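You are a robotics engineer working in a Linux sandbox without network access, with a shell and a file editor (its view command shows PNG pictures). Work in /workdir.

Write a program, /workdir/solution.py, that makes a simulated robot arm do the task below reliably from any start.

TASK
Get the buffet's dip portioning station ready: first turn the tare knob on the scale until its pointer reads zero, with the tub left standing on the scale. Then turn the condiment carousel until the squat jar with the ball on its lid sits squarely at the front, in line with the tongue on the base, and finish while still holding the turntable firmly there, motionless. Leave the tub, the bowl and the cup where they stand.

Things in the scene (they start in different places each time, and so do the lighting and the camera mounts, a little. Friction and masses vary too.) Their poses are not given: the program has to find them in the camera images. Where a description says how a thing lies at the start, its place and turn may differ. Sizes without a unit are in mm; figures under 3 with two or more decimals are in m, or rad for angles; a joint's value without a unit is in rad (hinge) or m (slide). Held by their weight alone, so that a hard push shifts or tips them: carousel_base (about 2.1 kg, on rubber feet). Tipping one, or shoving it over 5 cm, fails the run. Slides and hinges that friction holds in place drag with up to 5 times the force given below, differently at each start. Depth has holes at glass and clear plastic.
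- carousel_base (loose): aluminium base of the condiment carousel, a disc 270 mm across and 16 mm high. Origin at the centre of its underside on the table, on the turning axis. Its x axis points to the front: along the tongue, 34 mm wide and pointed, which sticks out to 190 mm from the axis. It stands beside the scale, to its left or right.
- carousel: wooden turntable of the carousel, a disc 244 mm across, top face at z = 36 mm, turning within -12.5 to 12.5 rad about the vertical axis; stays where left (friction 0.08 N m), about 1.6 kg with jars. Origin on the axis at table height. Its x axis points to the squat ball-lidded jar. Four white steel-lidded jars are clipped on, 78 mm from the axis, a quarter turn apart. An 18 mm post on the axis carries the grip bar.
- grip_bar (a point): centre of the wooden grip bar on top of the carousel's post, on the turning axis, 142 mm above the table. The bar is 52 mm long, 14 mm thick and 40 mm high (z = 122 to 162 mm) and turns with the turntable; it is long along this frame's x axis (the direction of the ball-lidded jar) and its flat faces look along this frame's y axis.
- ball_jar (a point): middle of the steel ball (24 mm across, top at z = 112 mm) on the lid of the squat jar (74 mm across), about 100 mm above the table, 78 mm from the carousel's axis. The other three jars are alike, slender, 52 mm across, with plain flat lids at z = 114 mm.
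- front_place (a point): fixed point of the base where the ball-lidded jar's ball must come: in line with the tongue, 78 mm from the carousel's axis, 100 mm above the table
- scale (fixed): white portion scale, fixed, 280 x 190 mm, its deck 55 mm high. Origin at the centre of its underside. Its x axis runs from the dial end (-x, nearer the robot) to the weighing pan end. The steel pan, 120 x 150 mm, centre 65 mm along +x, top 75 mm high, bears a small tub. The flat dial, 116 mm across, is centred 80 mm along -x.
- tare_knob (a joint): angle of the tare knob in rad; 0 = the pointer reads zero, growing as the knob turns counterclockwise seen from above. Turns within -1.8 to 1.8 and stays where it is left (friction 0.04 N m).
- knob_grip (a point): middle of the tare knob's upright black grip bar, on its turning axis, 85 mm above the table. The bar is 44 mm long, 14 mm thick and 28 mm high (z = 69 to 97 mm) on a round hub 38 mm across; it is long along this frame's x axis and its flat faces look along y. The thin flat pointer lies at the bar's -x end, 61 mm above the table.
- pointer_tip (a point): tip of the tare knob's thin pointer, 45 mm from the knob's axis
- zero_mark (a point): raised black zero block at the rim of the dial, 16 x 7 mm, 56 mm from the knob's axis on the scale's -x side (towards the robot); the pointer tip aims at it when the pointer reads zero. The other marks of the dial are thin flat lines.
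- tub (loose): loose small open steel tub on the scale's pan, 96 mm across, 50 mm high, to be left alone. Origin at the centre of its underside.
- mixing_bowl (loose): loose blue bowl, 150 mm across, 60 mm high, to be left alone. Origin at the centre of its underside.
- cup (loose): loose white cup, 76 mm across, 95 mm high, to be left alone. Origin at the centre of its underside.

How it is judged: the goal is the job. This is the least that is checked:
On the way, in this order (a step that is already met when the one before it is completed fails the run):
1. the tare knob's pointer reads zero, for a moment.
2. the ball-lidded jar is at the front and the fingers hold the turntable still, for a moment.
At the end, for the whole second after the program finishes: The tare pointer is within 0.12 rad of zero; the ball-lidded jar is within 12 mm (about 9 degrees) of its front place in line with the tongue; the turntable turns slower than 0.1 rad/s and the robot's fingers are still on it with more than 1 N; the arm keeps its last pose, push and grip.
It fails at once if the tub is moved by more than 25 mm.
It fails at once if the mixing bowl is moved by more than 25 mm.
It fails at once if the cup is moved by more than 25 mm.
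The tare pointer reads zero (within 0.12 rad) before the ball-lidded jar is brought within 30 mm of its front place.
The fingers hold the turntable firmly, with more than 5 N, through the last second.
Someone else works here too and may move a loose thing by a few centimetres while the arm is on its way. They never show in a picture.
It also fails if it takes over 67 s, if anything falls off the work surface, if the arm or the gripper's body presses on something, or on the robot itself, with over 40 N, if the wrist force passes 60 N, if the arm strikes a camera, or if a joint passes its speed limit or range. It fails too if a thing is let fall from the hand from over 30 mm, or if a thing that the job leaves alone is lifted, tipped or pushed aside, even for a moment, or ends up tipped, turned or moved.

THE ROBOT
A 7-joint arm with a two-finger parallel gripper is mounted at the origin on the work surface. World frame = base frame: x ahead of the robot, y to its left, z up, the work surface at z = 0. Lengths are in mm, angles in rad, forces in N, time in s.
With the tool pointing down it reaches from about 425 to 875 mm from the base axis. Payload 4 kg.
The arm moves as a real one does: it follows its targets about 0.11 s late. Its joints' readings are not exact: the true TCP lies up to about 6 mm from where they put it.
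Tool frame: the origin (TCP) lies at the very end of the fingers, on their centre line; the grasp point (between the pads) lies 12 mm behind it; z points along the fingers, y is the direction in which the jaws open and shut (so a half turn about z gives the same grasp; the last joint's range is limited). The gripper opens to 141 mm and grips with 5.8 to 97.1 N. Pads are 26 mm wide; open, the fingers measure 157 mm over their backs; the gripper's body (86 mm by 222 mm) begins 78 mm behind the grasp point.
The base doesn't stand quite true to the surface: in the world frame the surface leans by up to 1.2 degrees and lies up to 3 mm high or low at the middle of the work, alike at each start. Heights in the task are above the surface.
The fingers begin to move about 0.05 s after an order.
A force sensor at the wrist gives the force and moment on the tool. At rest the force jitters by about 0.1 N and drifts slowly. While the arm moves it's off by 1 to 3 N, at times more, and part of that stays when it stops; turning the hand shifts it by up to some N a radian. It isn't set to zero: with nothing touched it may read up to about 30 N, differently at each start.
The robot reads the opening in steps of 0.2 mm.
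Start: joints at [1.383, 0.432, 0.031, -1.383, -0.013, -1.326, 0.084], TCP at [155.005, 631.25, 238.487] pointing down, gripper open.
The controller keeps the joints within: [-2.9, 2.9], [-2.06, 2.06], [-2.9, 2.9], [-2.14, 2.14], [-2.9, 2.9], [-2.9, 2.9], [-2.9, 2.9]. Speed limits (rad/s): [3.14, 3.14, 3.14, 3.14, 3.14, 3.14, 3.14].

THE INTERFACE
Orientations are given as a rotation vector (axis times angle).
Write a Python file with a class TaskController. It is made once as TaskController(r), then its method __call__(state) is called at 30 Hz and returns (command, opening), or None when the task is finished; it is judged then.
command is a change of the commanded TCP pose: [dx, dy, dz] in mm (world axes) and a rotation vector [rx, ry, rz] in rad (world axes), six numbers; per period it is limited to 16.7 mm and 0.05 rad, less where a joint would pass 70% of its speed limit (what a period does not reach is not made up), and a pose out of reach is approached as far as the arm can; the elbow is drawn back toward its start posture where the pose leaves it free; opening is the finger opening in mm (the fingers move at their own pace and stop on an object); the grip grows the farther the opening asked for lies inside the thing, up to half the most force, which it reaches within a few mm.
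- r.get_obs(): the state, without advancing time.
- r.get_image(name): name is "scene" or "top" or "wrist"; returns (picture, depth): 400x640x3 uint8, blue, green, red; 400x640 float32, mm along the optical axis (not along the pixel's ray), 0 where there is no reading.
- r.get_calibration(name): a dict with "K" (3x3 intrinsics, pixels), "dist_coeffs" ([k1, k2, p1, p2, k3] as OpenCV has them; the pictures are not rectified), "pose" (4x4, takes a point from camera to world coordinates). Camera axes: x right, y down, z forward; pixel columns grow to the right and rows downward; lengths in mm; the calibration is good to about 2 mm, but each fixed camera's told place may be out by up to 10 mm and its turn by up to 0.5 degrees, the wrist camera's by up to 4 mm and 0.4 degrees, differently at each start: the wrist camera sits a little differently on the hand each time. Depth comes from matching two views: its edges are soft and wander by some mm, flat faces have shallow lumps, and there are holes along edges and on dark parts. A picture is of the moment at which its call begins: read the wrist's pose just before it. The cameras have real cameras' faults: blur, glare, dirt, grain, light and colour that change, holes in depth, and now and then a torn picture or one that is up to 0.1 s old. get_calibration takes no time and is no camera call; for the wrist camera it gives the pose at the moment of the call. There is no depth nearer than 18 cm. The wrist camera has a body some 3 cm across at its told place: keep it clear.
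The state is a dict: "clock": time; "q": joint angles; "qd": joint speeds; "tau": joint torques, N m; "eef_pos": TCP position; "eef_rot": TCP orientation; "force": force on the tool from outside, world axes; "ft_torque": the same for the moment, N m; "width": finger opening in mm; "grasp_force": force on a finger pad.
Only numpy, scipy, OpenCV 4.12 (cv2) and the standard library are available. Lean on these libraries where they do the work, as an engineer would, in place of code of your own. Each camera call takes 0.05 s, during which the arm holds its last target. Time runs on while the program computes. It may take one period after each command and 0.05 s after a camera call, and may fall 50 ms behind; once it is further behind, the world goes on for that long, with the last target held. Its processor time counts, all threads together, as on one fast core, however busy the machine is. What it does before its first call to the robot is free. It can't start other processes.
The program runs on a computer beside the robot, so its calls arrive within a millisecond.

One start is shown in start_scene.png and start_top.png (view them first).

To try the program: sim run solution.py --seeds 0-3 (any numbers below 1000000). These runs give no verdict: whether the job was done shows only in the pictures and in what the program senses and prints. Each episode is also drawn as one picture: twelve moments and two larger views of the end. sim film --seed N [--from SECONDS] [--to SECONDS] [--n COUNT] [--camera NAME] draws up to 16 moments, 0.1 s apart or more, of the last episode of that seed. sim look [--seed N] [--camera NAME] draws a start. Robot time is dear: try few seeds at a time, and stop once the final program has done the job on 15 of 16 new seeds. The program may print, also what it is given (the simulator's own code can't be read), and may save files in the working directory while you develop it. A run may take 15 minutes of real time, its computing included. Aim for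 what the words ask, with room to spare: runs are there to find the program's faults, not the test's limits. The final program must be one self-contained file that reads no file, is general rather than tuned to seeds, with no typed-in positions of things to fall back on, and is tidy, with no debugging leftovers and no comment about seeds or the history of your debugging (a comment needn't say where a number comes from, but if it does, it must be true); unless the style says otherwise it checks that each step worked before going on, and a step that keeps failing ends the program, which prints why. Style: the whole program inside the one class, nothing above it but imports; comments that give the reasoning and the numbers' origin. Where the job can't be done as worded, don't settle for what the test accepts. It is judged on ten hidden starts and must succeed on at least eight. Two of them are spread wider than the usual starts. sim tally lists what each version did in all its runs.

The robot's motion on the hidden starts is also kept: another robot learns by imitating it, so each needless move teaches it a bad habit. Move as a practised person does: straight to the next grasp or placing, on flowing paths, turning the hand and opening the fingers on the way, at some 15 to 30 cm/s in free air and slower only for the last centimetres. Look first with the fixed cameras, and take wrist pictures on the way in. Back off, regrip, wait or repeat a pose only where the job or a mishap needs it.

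View /workdir/start_scene.png

View /workdir/start_top.png

```bash
cd /workdir; ls -la; sim --help; sim run --help; sim look --help; nproc; python3 -c "import matplotlib; print(matplotlib.__version__)"
```

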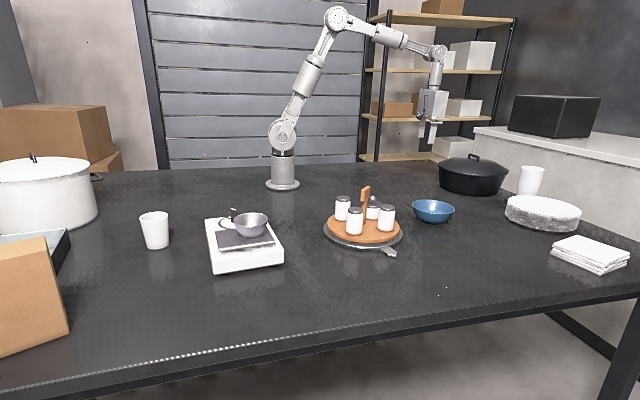

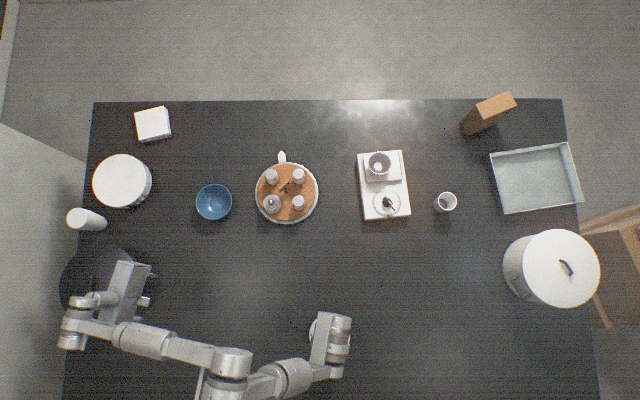

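```text
total 828
drwxr-xr-x  3 agent agent   4096 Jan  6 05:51 .
drwxr-xr-x 23 root  root    4096 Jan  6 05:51 ..
drwxr-xr-x  2 agent agent   4096 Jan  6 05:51 pics
-rw-r--r--  1 agent agent 305243 Jan  1  1970 start_scene.png
-rw-r--r--  1 agent agent 528229 Jan  1  1970 start_top.png
usage: sim [-h] {run,look,film,tally} ...

positional arguments:
  {run,look,film,tally}

options:
  -h, --help            show this help message and exit
usage: sim run [-h] [--seeds SEEDS] [--film] program

positional arguments:
  program

options:
  -h, --help     show this help message and exit
  --seeds SEEDS
  --film
usage: sim look [-h] [--seed SEED] [--camera CAMERA]

options:
  -h, --help       show this help message and exit
  --seed SEED
  --camera CAMERA
4
Traceback (most recent call last):
  File "<string>", line 1, in <module>
    import matplotlib; print(matplotlib.__version__)
    ^^^^^^^^^^^^^^^^^
ModuleNotFoundError: No module named 'matplotlib'
```

```bash
cd /workdir; mkdir -p d; cat > dump.py <<'E'
import numpy as np, pickle, glob, cv2
class TaskController:
    def __init__(s,r):
        s.r=r
    def __call__(s,st):
        r=s.r; o={'st':st}
        for n in ['top','scene','wrist']:
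            o[n]=(r.get_calibration(n),[r.get_image(n) for _ in range(3)])
        k=len(glob.glob('/workdir/d/s*.pkl'))
        import hashlib
        h=hashlib.md5(o['top'][1][0][0].tobytes()).hexdigest()[:6]
        pickle.dump(o,open('/workdir/d/s_%s.pkl'%h,'wb'))
        print(h); 
        np.set_printoptions(precision=3,suppress=True)
        print(st)
        for n in ['top','scene','wrist']: print(n,o[n][0])
        return None
E
sim run dump.py --seeds 0-1; ls d pics
```

```text
seed 0: ran (1.75 s)
  peaks (forces smoothed over 0.04 s; joint_speed as a share of its limit): {'wrist_N': 0.15, 'joint_speed': 0.0}
  printed:
    e97aed
    {'clock': 0.0, 'q': array([ 1.38 ,  0.433,  0.034, -1.383, -0.013, -1.324,  0.085]), 'qd': array([ 0.   , -0.001, -0.   ,  0.001,  0.002,  0.002,  0.   ]), 'tau': array([  0.172, -44.797,  -2.105,  18.675,  -1.579,  -0.21 ,   0.014]), 'eef_pos': array([155.185, 632.272, 238.269]), 'eef_rot': array([-2.471, -1.936, -0.001]), 'force': array([  4.429,   8.628, -14.459]), 'ft_torque': array([ 0.221, -0.273, -0.097]), 'grasp_force': 0.0, 'width': 140.553}
    top {'K': array([[386.422,   0.   , 321.1  ],
           [  0.   , 386.561, 199.578],
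           [  0.   ,   0.   ,   1.   ]]), 'dist_coeffs': array([ 0.009, -0.057, -0.   ,  0.   ,  0.038]), 'pose': array([[  -0.023,   -0.974,    0.227,  198.918],
           [  -1.   ,    0.026,    0.01 ,  -11.318],
           [  -0.016,   -0.227,   -0.974, 1597.191],
           [   0.   ,    0.   ,    0.   ,    1.   ]])}
    scene {'K': array([[341.5 ,   0.  , 317.25],
           [  0.  , 341.5 , 204.75],
           [  0.  ,   0.  ,   1.  ]]), 'dist_coeffs': array([0.05, 0.  , 0.  , 0.  , 0.  ]), 'pose': array([[   0.282,    0.382,   -0.88 , 1519.858],
           [   0.959,   -0.09 ,    0.268, -280.995],
           [   0.023,   -0.92 ,   -0.391,  546.428],
           [   0.   ,    0.   ,    0.   ,    1.   ]])}
    wrist {'K': array([[193.413,   0.   , 324.127],
           [  0.   , 194.   , 198.707],
           [  0.   ,   0.   ,   1.   ]]), 'dist_coeffs': array([0., 0., 0., 0., 0.]), 'pose': array([[  0.971,  -0.232,  -0.06 , 181.865],
           [ -0.239,  -0.94 ,  -0.241, 705.422],
           [ -0.001,   0.249,  -0.969, 435.173],
           [  0.   ,   0.   ,   0.   ,   1.   ]])}
seed 1: ran (1.75 s)
  peaks (forces smoothed over 0.04 s; joint_speed as a share of its limit): {'wrist_N': 0.15, 'joint_speed': 0.0}
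  printed:
    50dc6c
    {'clock': 0.0, 'q': array([ 1.38 ,  0.433,  0.034, -1.383, -0.013, -1.324,  0.085]), 'qd': array([ 0.001, -0.   ,  0.003,  0.002,  0.002,  0.001,  0.001]), 'tau': array([  0.173, -44.791,  -2.103,  18.682,  -1.574,  -0.208,   0.014]), 'eef_pos': array([155.185, 632.273, 238.266]), 'eef_rot': array([-2.471, -1.936, -0.001]), 'force': array([ 1.317, -8.143, -3.726]), 'ft_torque': array([-0.092,  0.019, -0.087]), 'grasp_force': 0.0, 'width': 140.553}
    top {'K': array([[386.422,   0.   , 321.1  ],
           [  0.   , 386.561, 199.578],
           [  0.   ,   0.   ,   1.   ]]), 'dist_coeffs': array([ 0.009, -0.057, -0.   ,  0.   ,  0.038]), 'pose': array([[  -0.034,   -0.972,    0.233,  176.246],
           [  -0.999,    0.039,    0.017,    0.532],
           [  -0.026,   -0.232,   -0.972, 1614.953],
           [   0.   ,    0.   ,    0.   ,    1.   ]])}
    scene {'K': array([[341.5 ,   0.  , 317.25],
           [  0.  , 341.5 , 204.75],
           [  0.  ,   0.  ,   1.  ]]), 'dist_coeffs': array([0.05, 0.  , 0.  , 0.  , 0.  ]), 'pose': array([[   0.304,    0.357,   -0.883, 1524.9  ],
           [   0.952,   -0.087,    0.292, -300.689],
           [   0.027,   -0.93 ,   -0.367,  504.021],
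           [   0.   ,    0.   ,    0.   ,    1.   ]])}
    wrist {'K': array([[193.413,   0.   , 324.127],
           [  0.   , 194.   , 198.707],
           [  0.   ,   0.   ,   1.   ]]), 'dist_coeffs': array([0., 0., 0., 0., 0.]), 'pose': array([[  0.971,  -0.232,  -0.06 , 181.865],
           [ -0.239,  -0.94 ,  -0.241, 705.422],
           [ -0.001,   0.249,  -0.969, 435.173],
           [  0.   ,   0.   ,   0.   ,   1.   ]])}
2 run
d:
s_50dc6c.pkl
s_e97aed.pkl

pics:
```

```bash
cd /workdir; sed -i '/np.set_print/d;/print(st)/d;/for n in .*print/d' dump.py; sim run dump.py --seeds 2-11 | grep -A1 printed | grep -v -e printed -e '--'; ls . d pics
cat > v.py <<'E'
import pickle,glob,cv2,numpy as np,os
fs=sorted(glob.glob('d/s_*.pkl'),key=os.path.getmtime)
for i,f in enumerate(fs): os.rename(f,'d/s%d.pkl'%i)
T=[];S=[]
for i in range(12):
    o=pickle.load(open('d/s%d.pkl'%i,'rb'))
    T.append(o['top'][1][0][0][90:290,160:480]); S.append(o['scene'][1][0][0][140:340,140:460])
g=lambda L:cv2.resize(np.vstack([np.hstack(L[i*3:i*3+3]) for i in range(4)]),None,fx=2,fy=2,interpolation=cv2.INTER_CUBIC)
cv2.imwrite('T.png',g(T));cv2.imwrite('S.png',g(S))
E
python3 v.py
```

View /workdir/T.png

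View /workdir/S.png

```text
    cc0c1f
    c90dd5
    aa5d7a
    5dc3ee
    b58d25
    9a0f40
    e2ec9a
    87b04e
    24e31b
    fa4e22
.:
d
dump.py
pics
start_scene.png
start_top.png

d:
s_24e31b.pkl
s_50dc6c.pkl
s_5dc3ee.pkl
s_87b04e.pkl
s_9a0f40.pkl
s_aa5d7a.pkl
s_b58d25.pkl
s_c90dd5.pkl
s_cc0c1f.pkl
s_e2ec9a.pkl
s_e97aed.pkl
s_fa4e22.pkl

pics:
```

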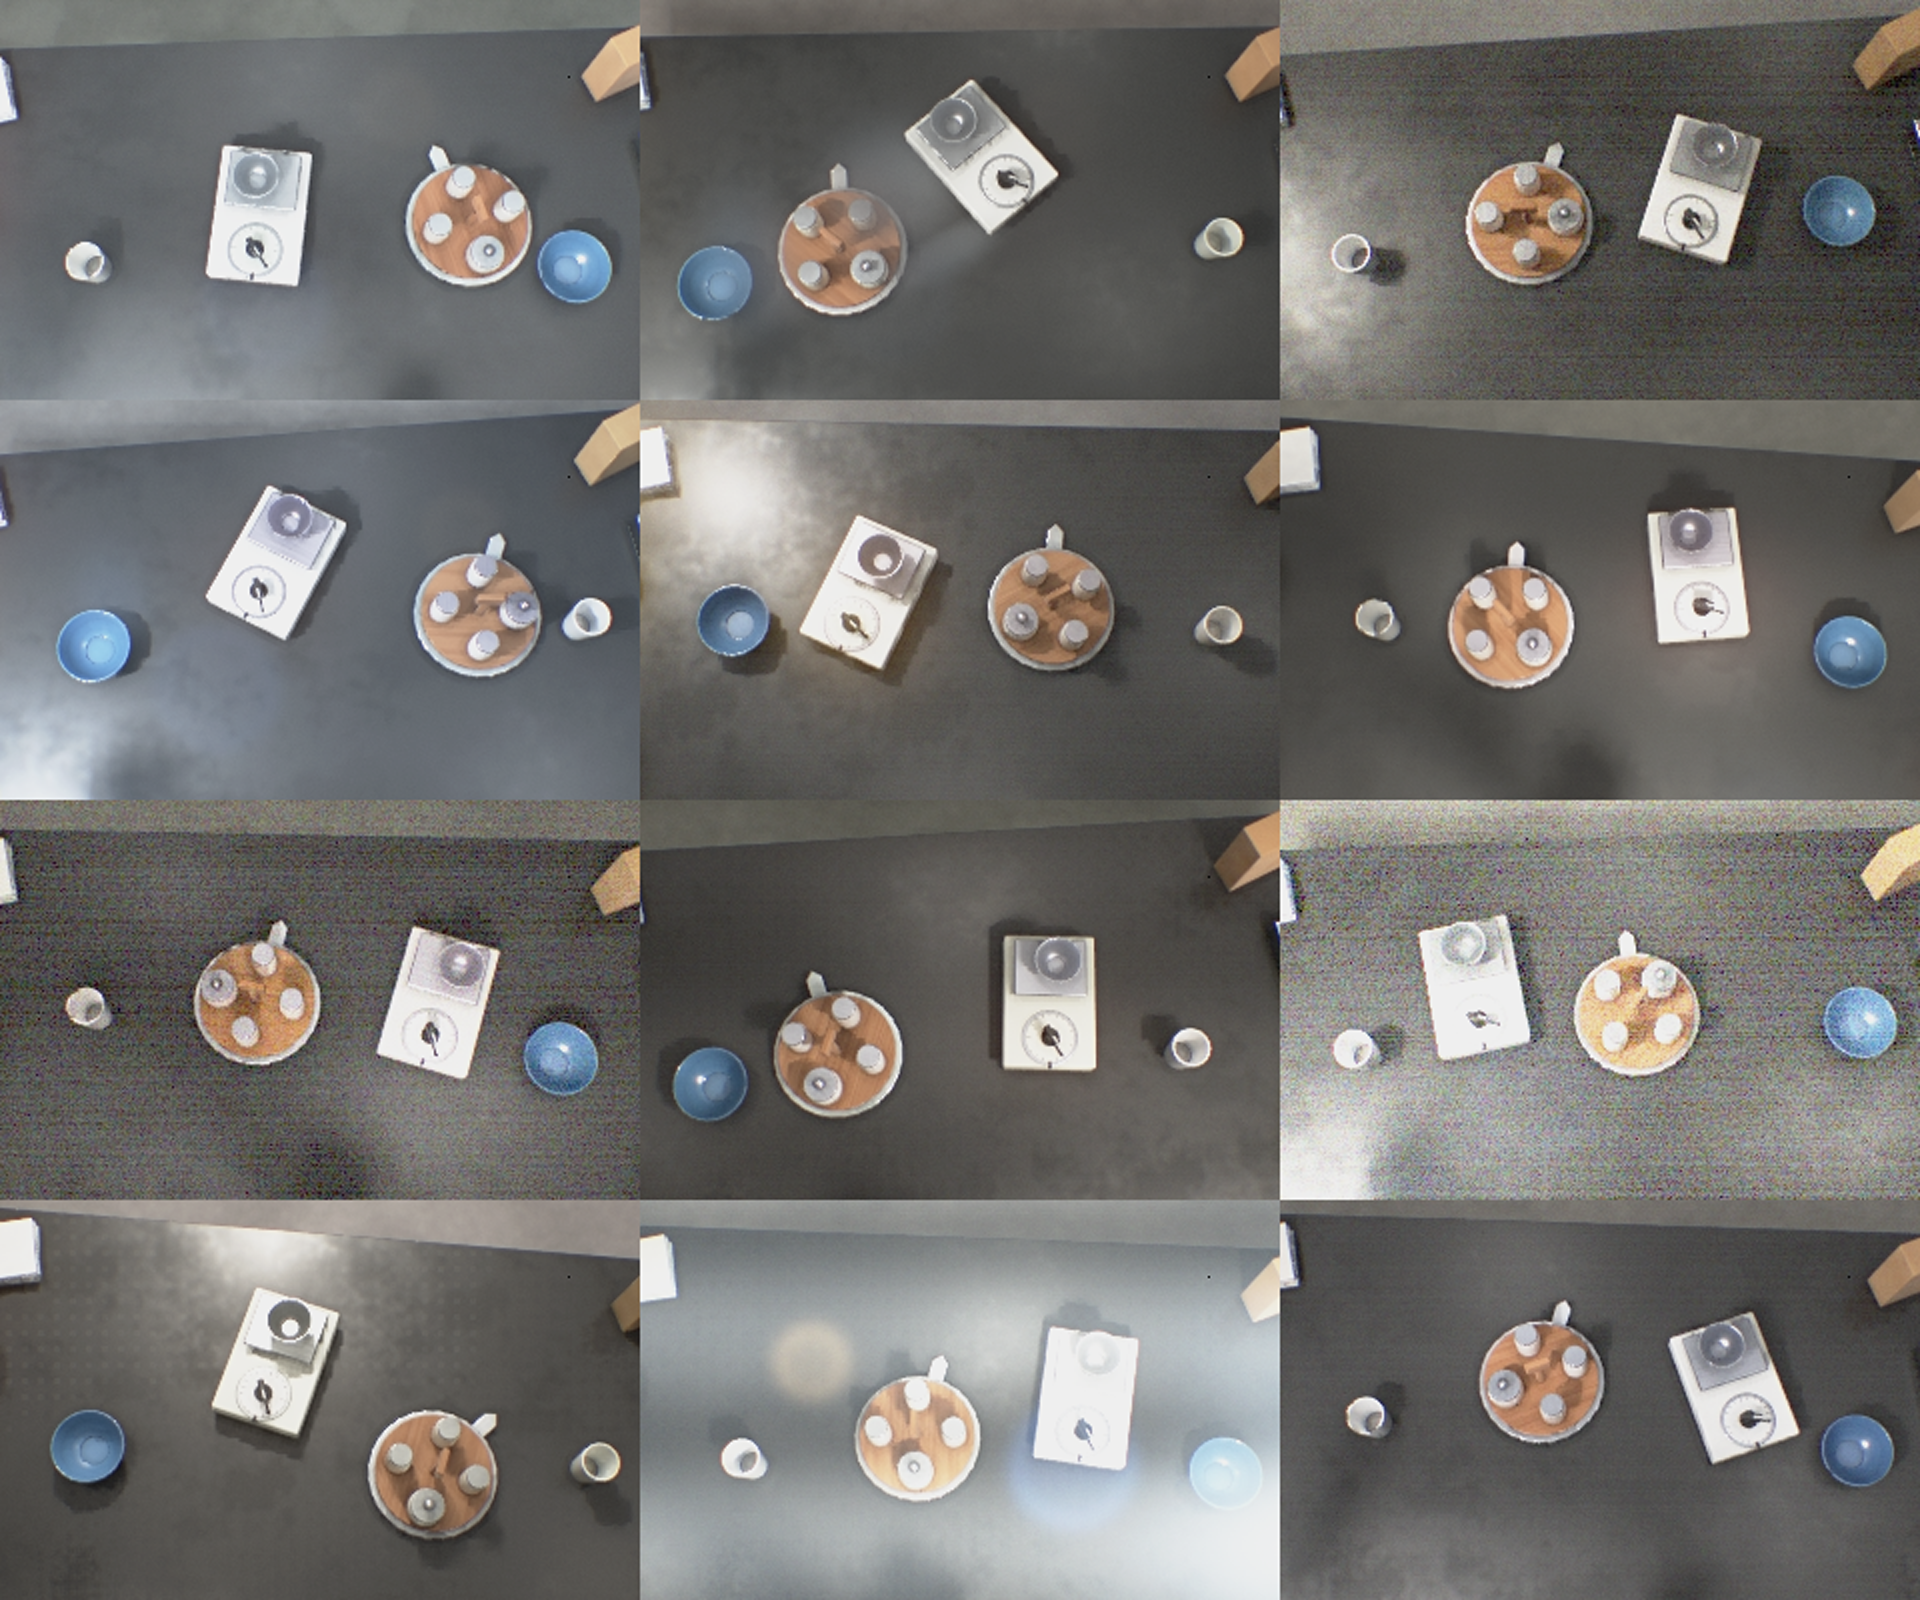

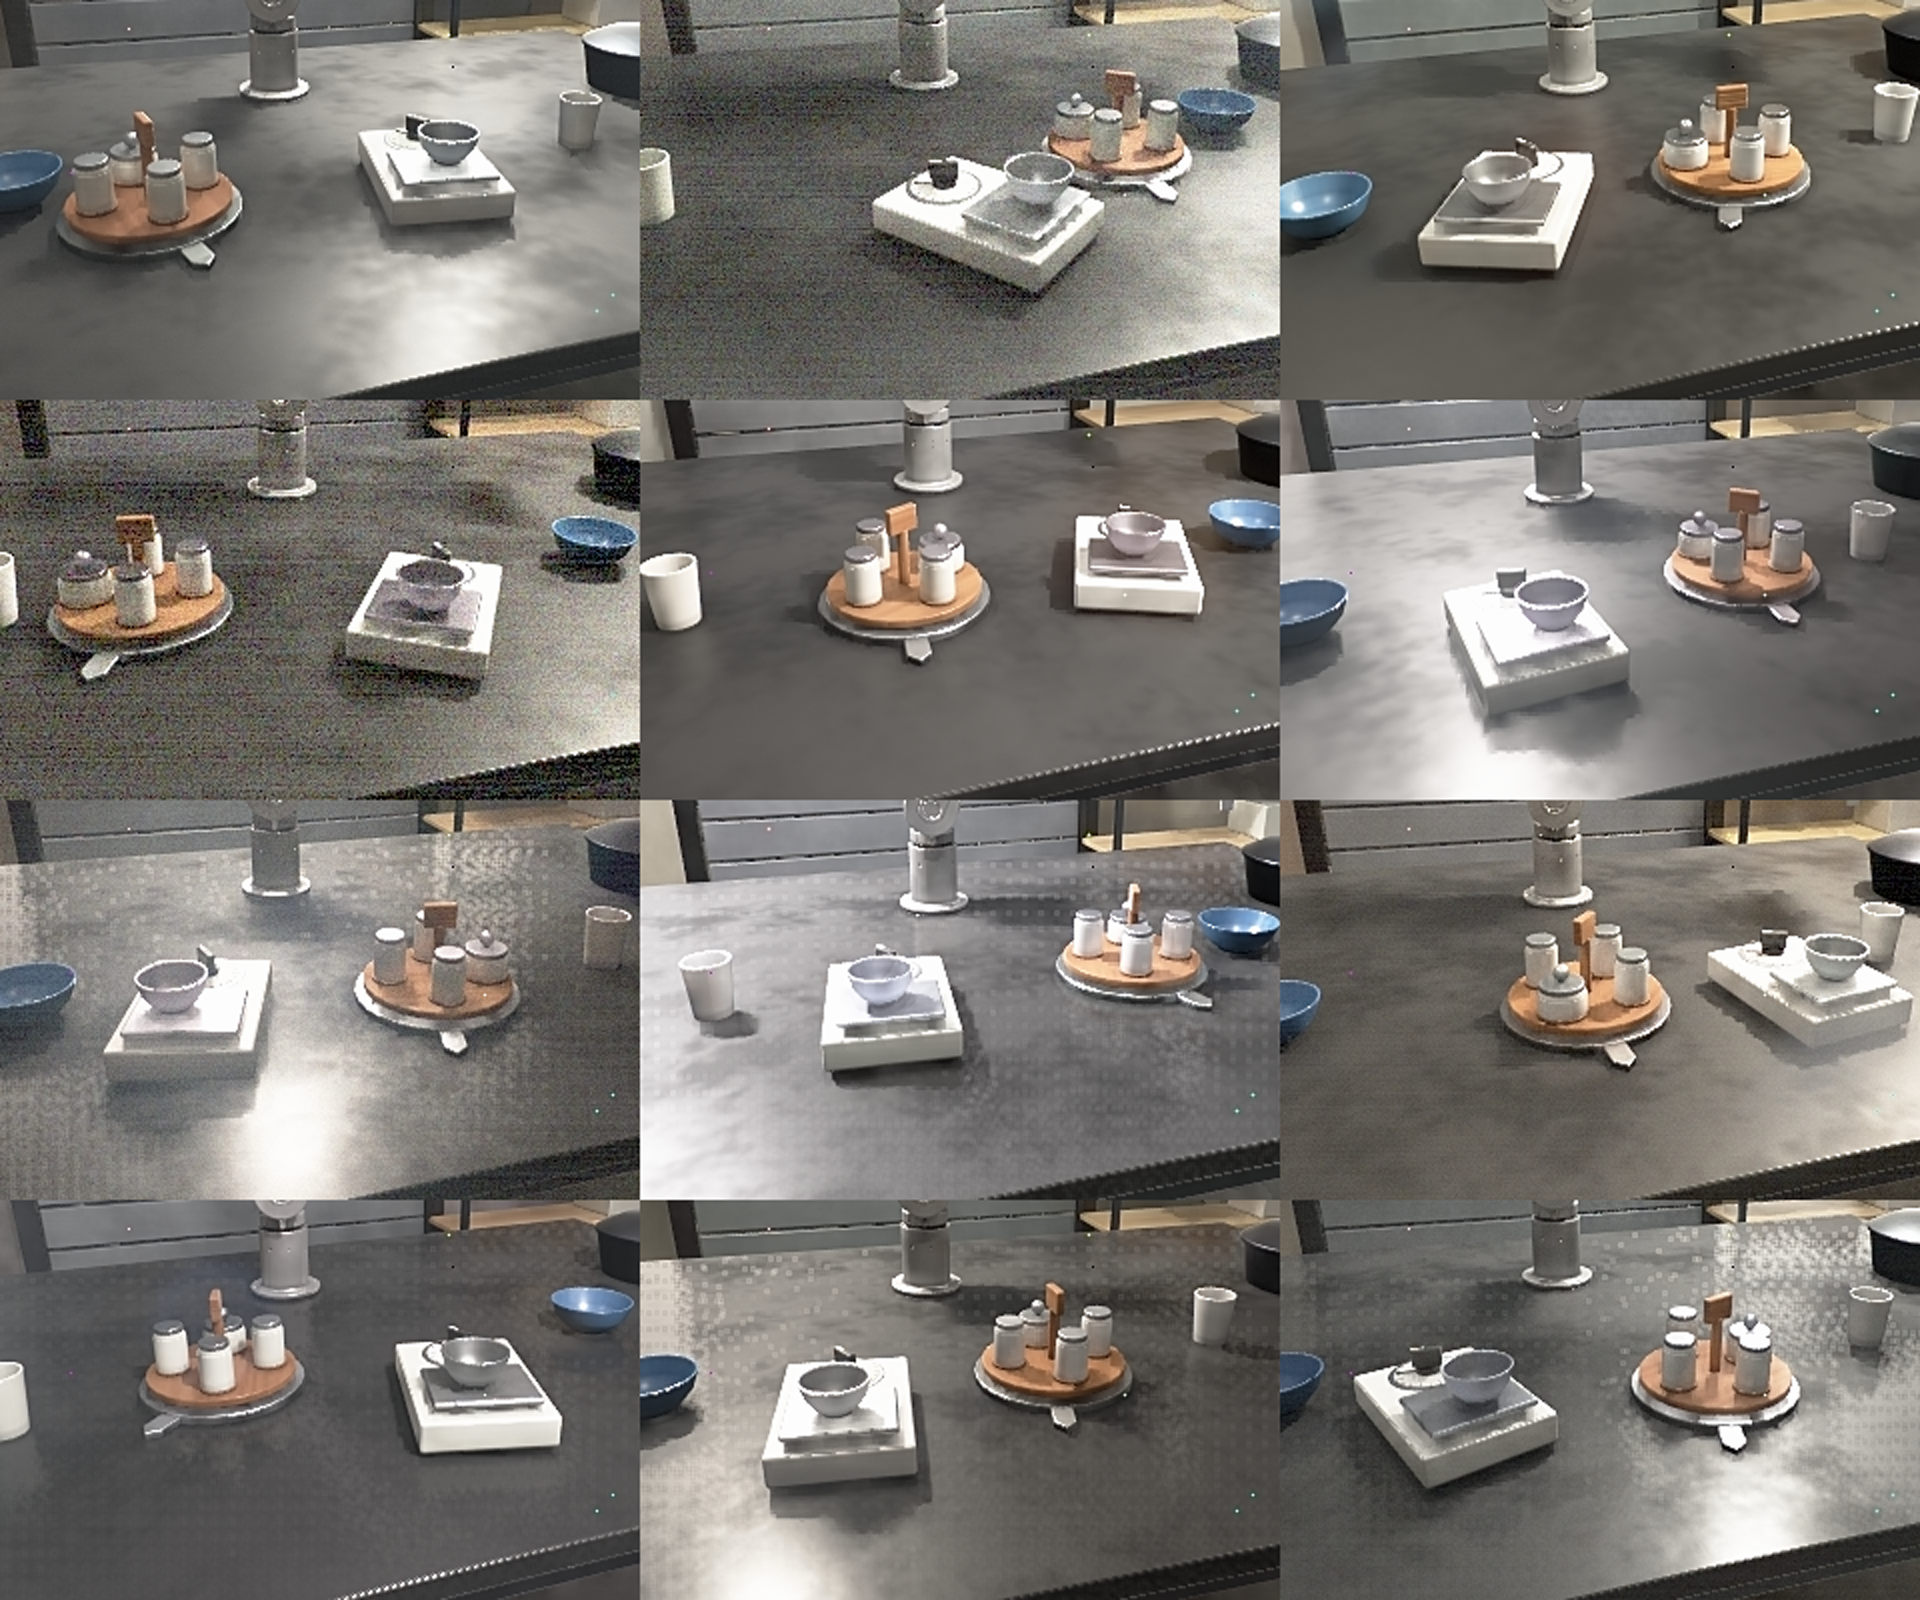

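```bash
cd /workdir; cat > u.py <<'E'
import pickle,cv2,numpy as np
np.set_printoptions(precision=3,suppress=True,linewidth=160)
def cloud(cal,d):
    v,u=np.mgrid[:400,:640]
    n=cv2.undistortPoints(np.stack([u,v],-1).reshape(-1,1,2).astype(np.float32),cal['K'],cal['dist_coeffs']).reshape(400,640,2)
    P=np.dstack([n*d[...,None],d]); return P@cal['pose'][:3,:3].T+cal['pose'][:3,3]
def col(z,ok,lo=-20,hi=170):
    c=cv2.applyColorMap(np.clip((z-lo)/(hi-lo)*255,0,255).astype(np.uint8),cv2.COLORMAP_TURBO); c[~ok]=0; return c
E
cat > v.py <<'E'
from u import *
T=[];S=[]
for i in range(6):
    o=pickle.load(open('d/s%d.pkl'%[0,1,2,8,10,6][i],'rb'))
    for n,L,sl in(('top',T,np.s_[90:290,160:480]),('scene',S,np.s_[140:340,140:460])):
        d=o[n][1][0][1]; L.append(col(cloud(o[n][0],d)[...,2],d>0)[sl])
L=T+S
cv2.imwrite('T.png',cv2.resize(np.vstack([np.hstack(L[i*3:i*3+3]) for i in range(4)]),None,fx=2,fy=2,interpolation=0))
o=pickle.load(open('d/s0.pkl','rb'));im,d=o['wrist'][1][0]
cv2.imwrite('S.png',np.hstack([im,col(cloud(o['wrist'][0],d)[...,2],d>0,-20,400)]))
from scipy.spatial.transform import Rotation as R
T=np.eye(4);T[:3,:3]=R.from_rotvec(o['st']['eef_rot']).as_matrix();T[:3,3]=o['st']['eef_pos']
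print(T,np.linalg.inv(T)@o['wrist'][0]['pose'])
E
python3 v.py
```

View /workdir/T.png

View /workdir/S.png

```text
[[  0.239   0.971  -0.001 155.185]
 [  0.971  -0.239   0.003 632.273]
 [  0.002  -0.002  -1.    238.266]
 [  0.      0.      0.      1.   ]] [[  -0.      -0.968   -0.251   77.834]
 [   1.      -0.       0.001    8.05 ]
 [  -0.001   -0.251    0.968 -196.753]
 [   0.       0.       0.       1.   ]]
```

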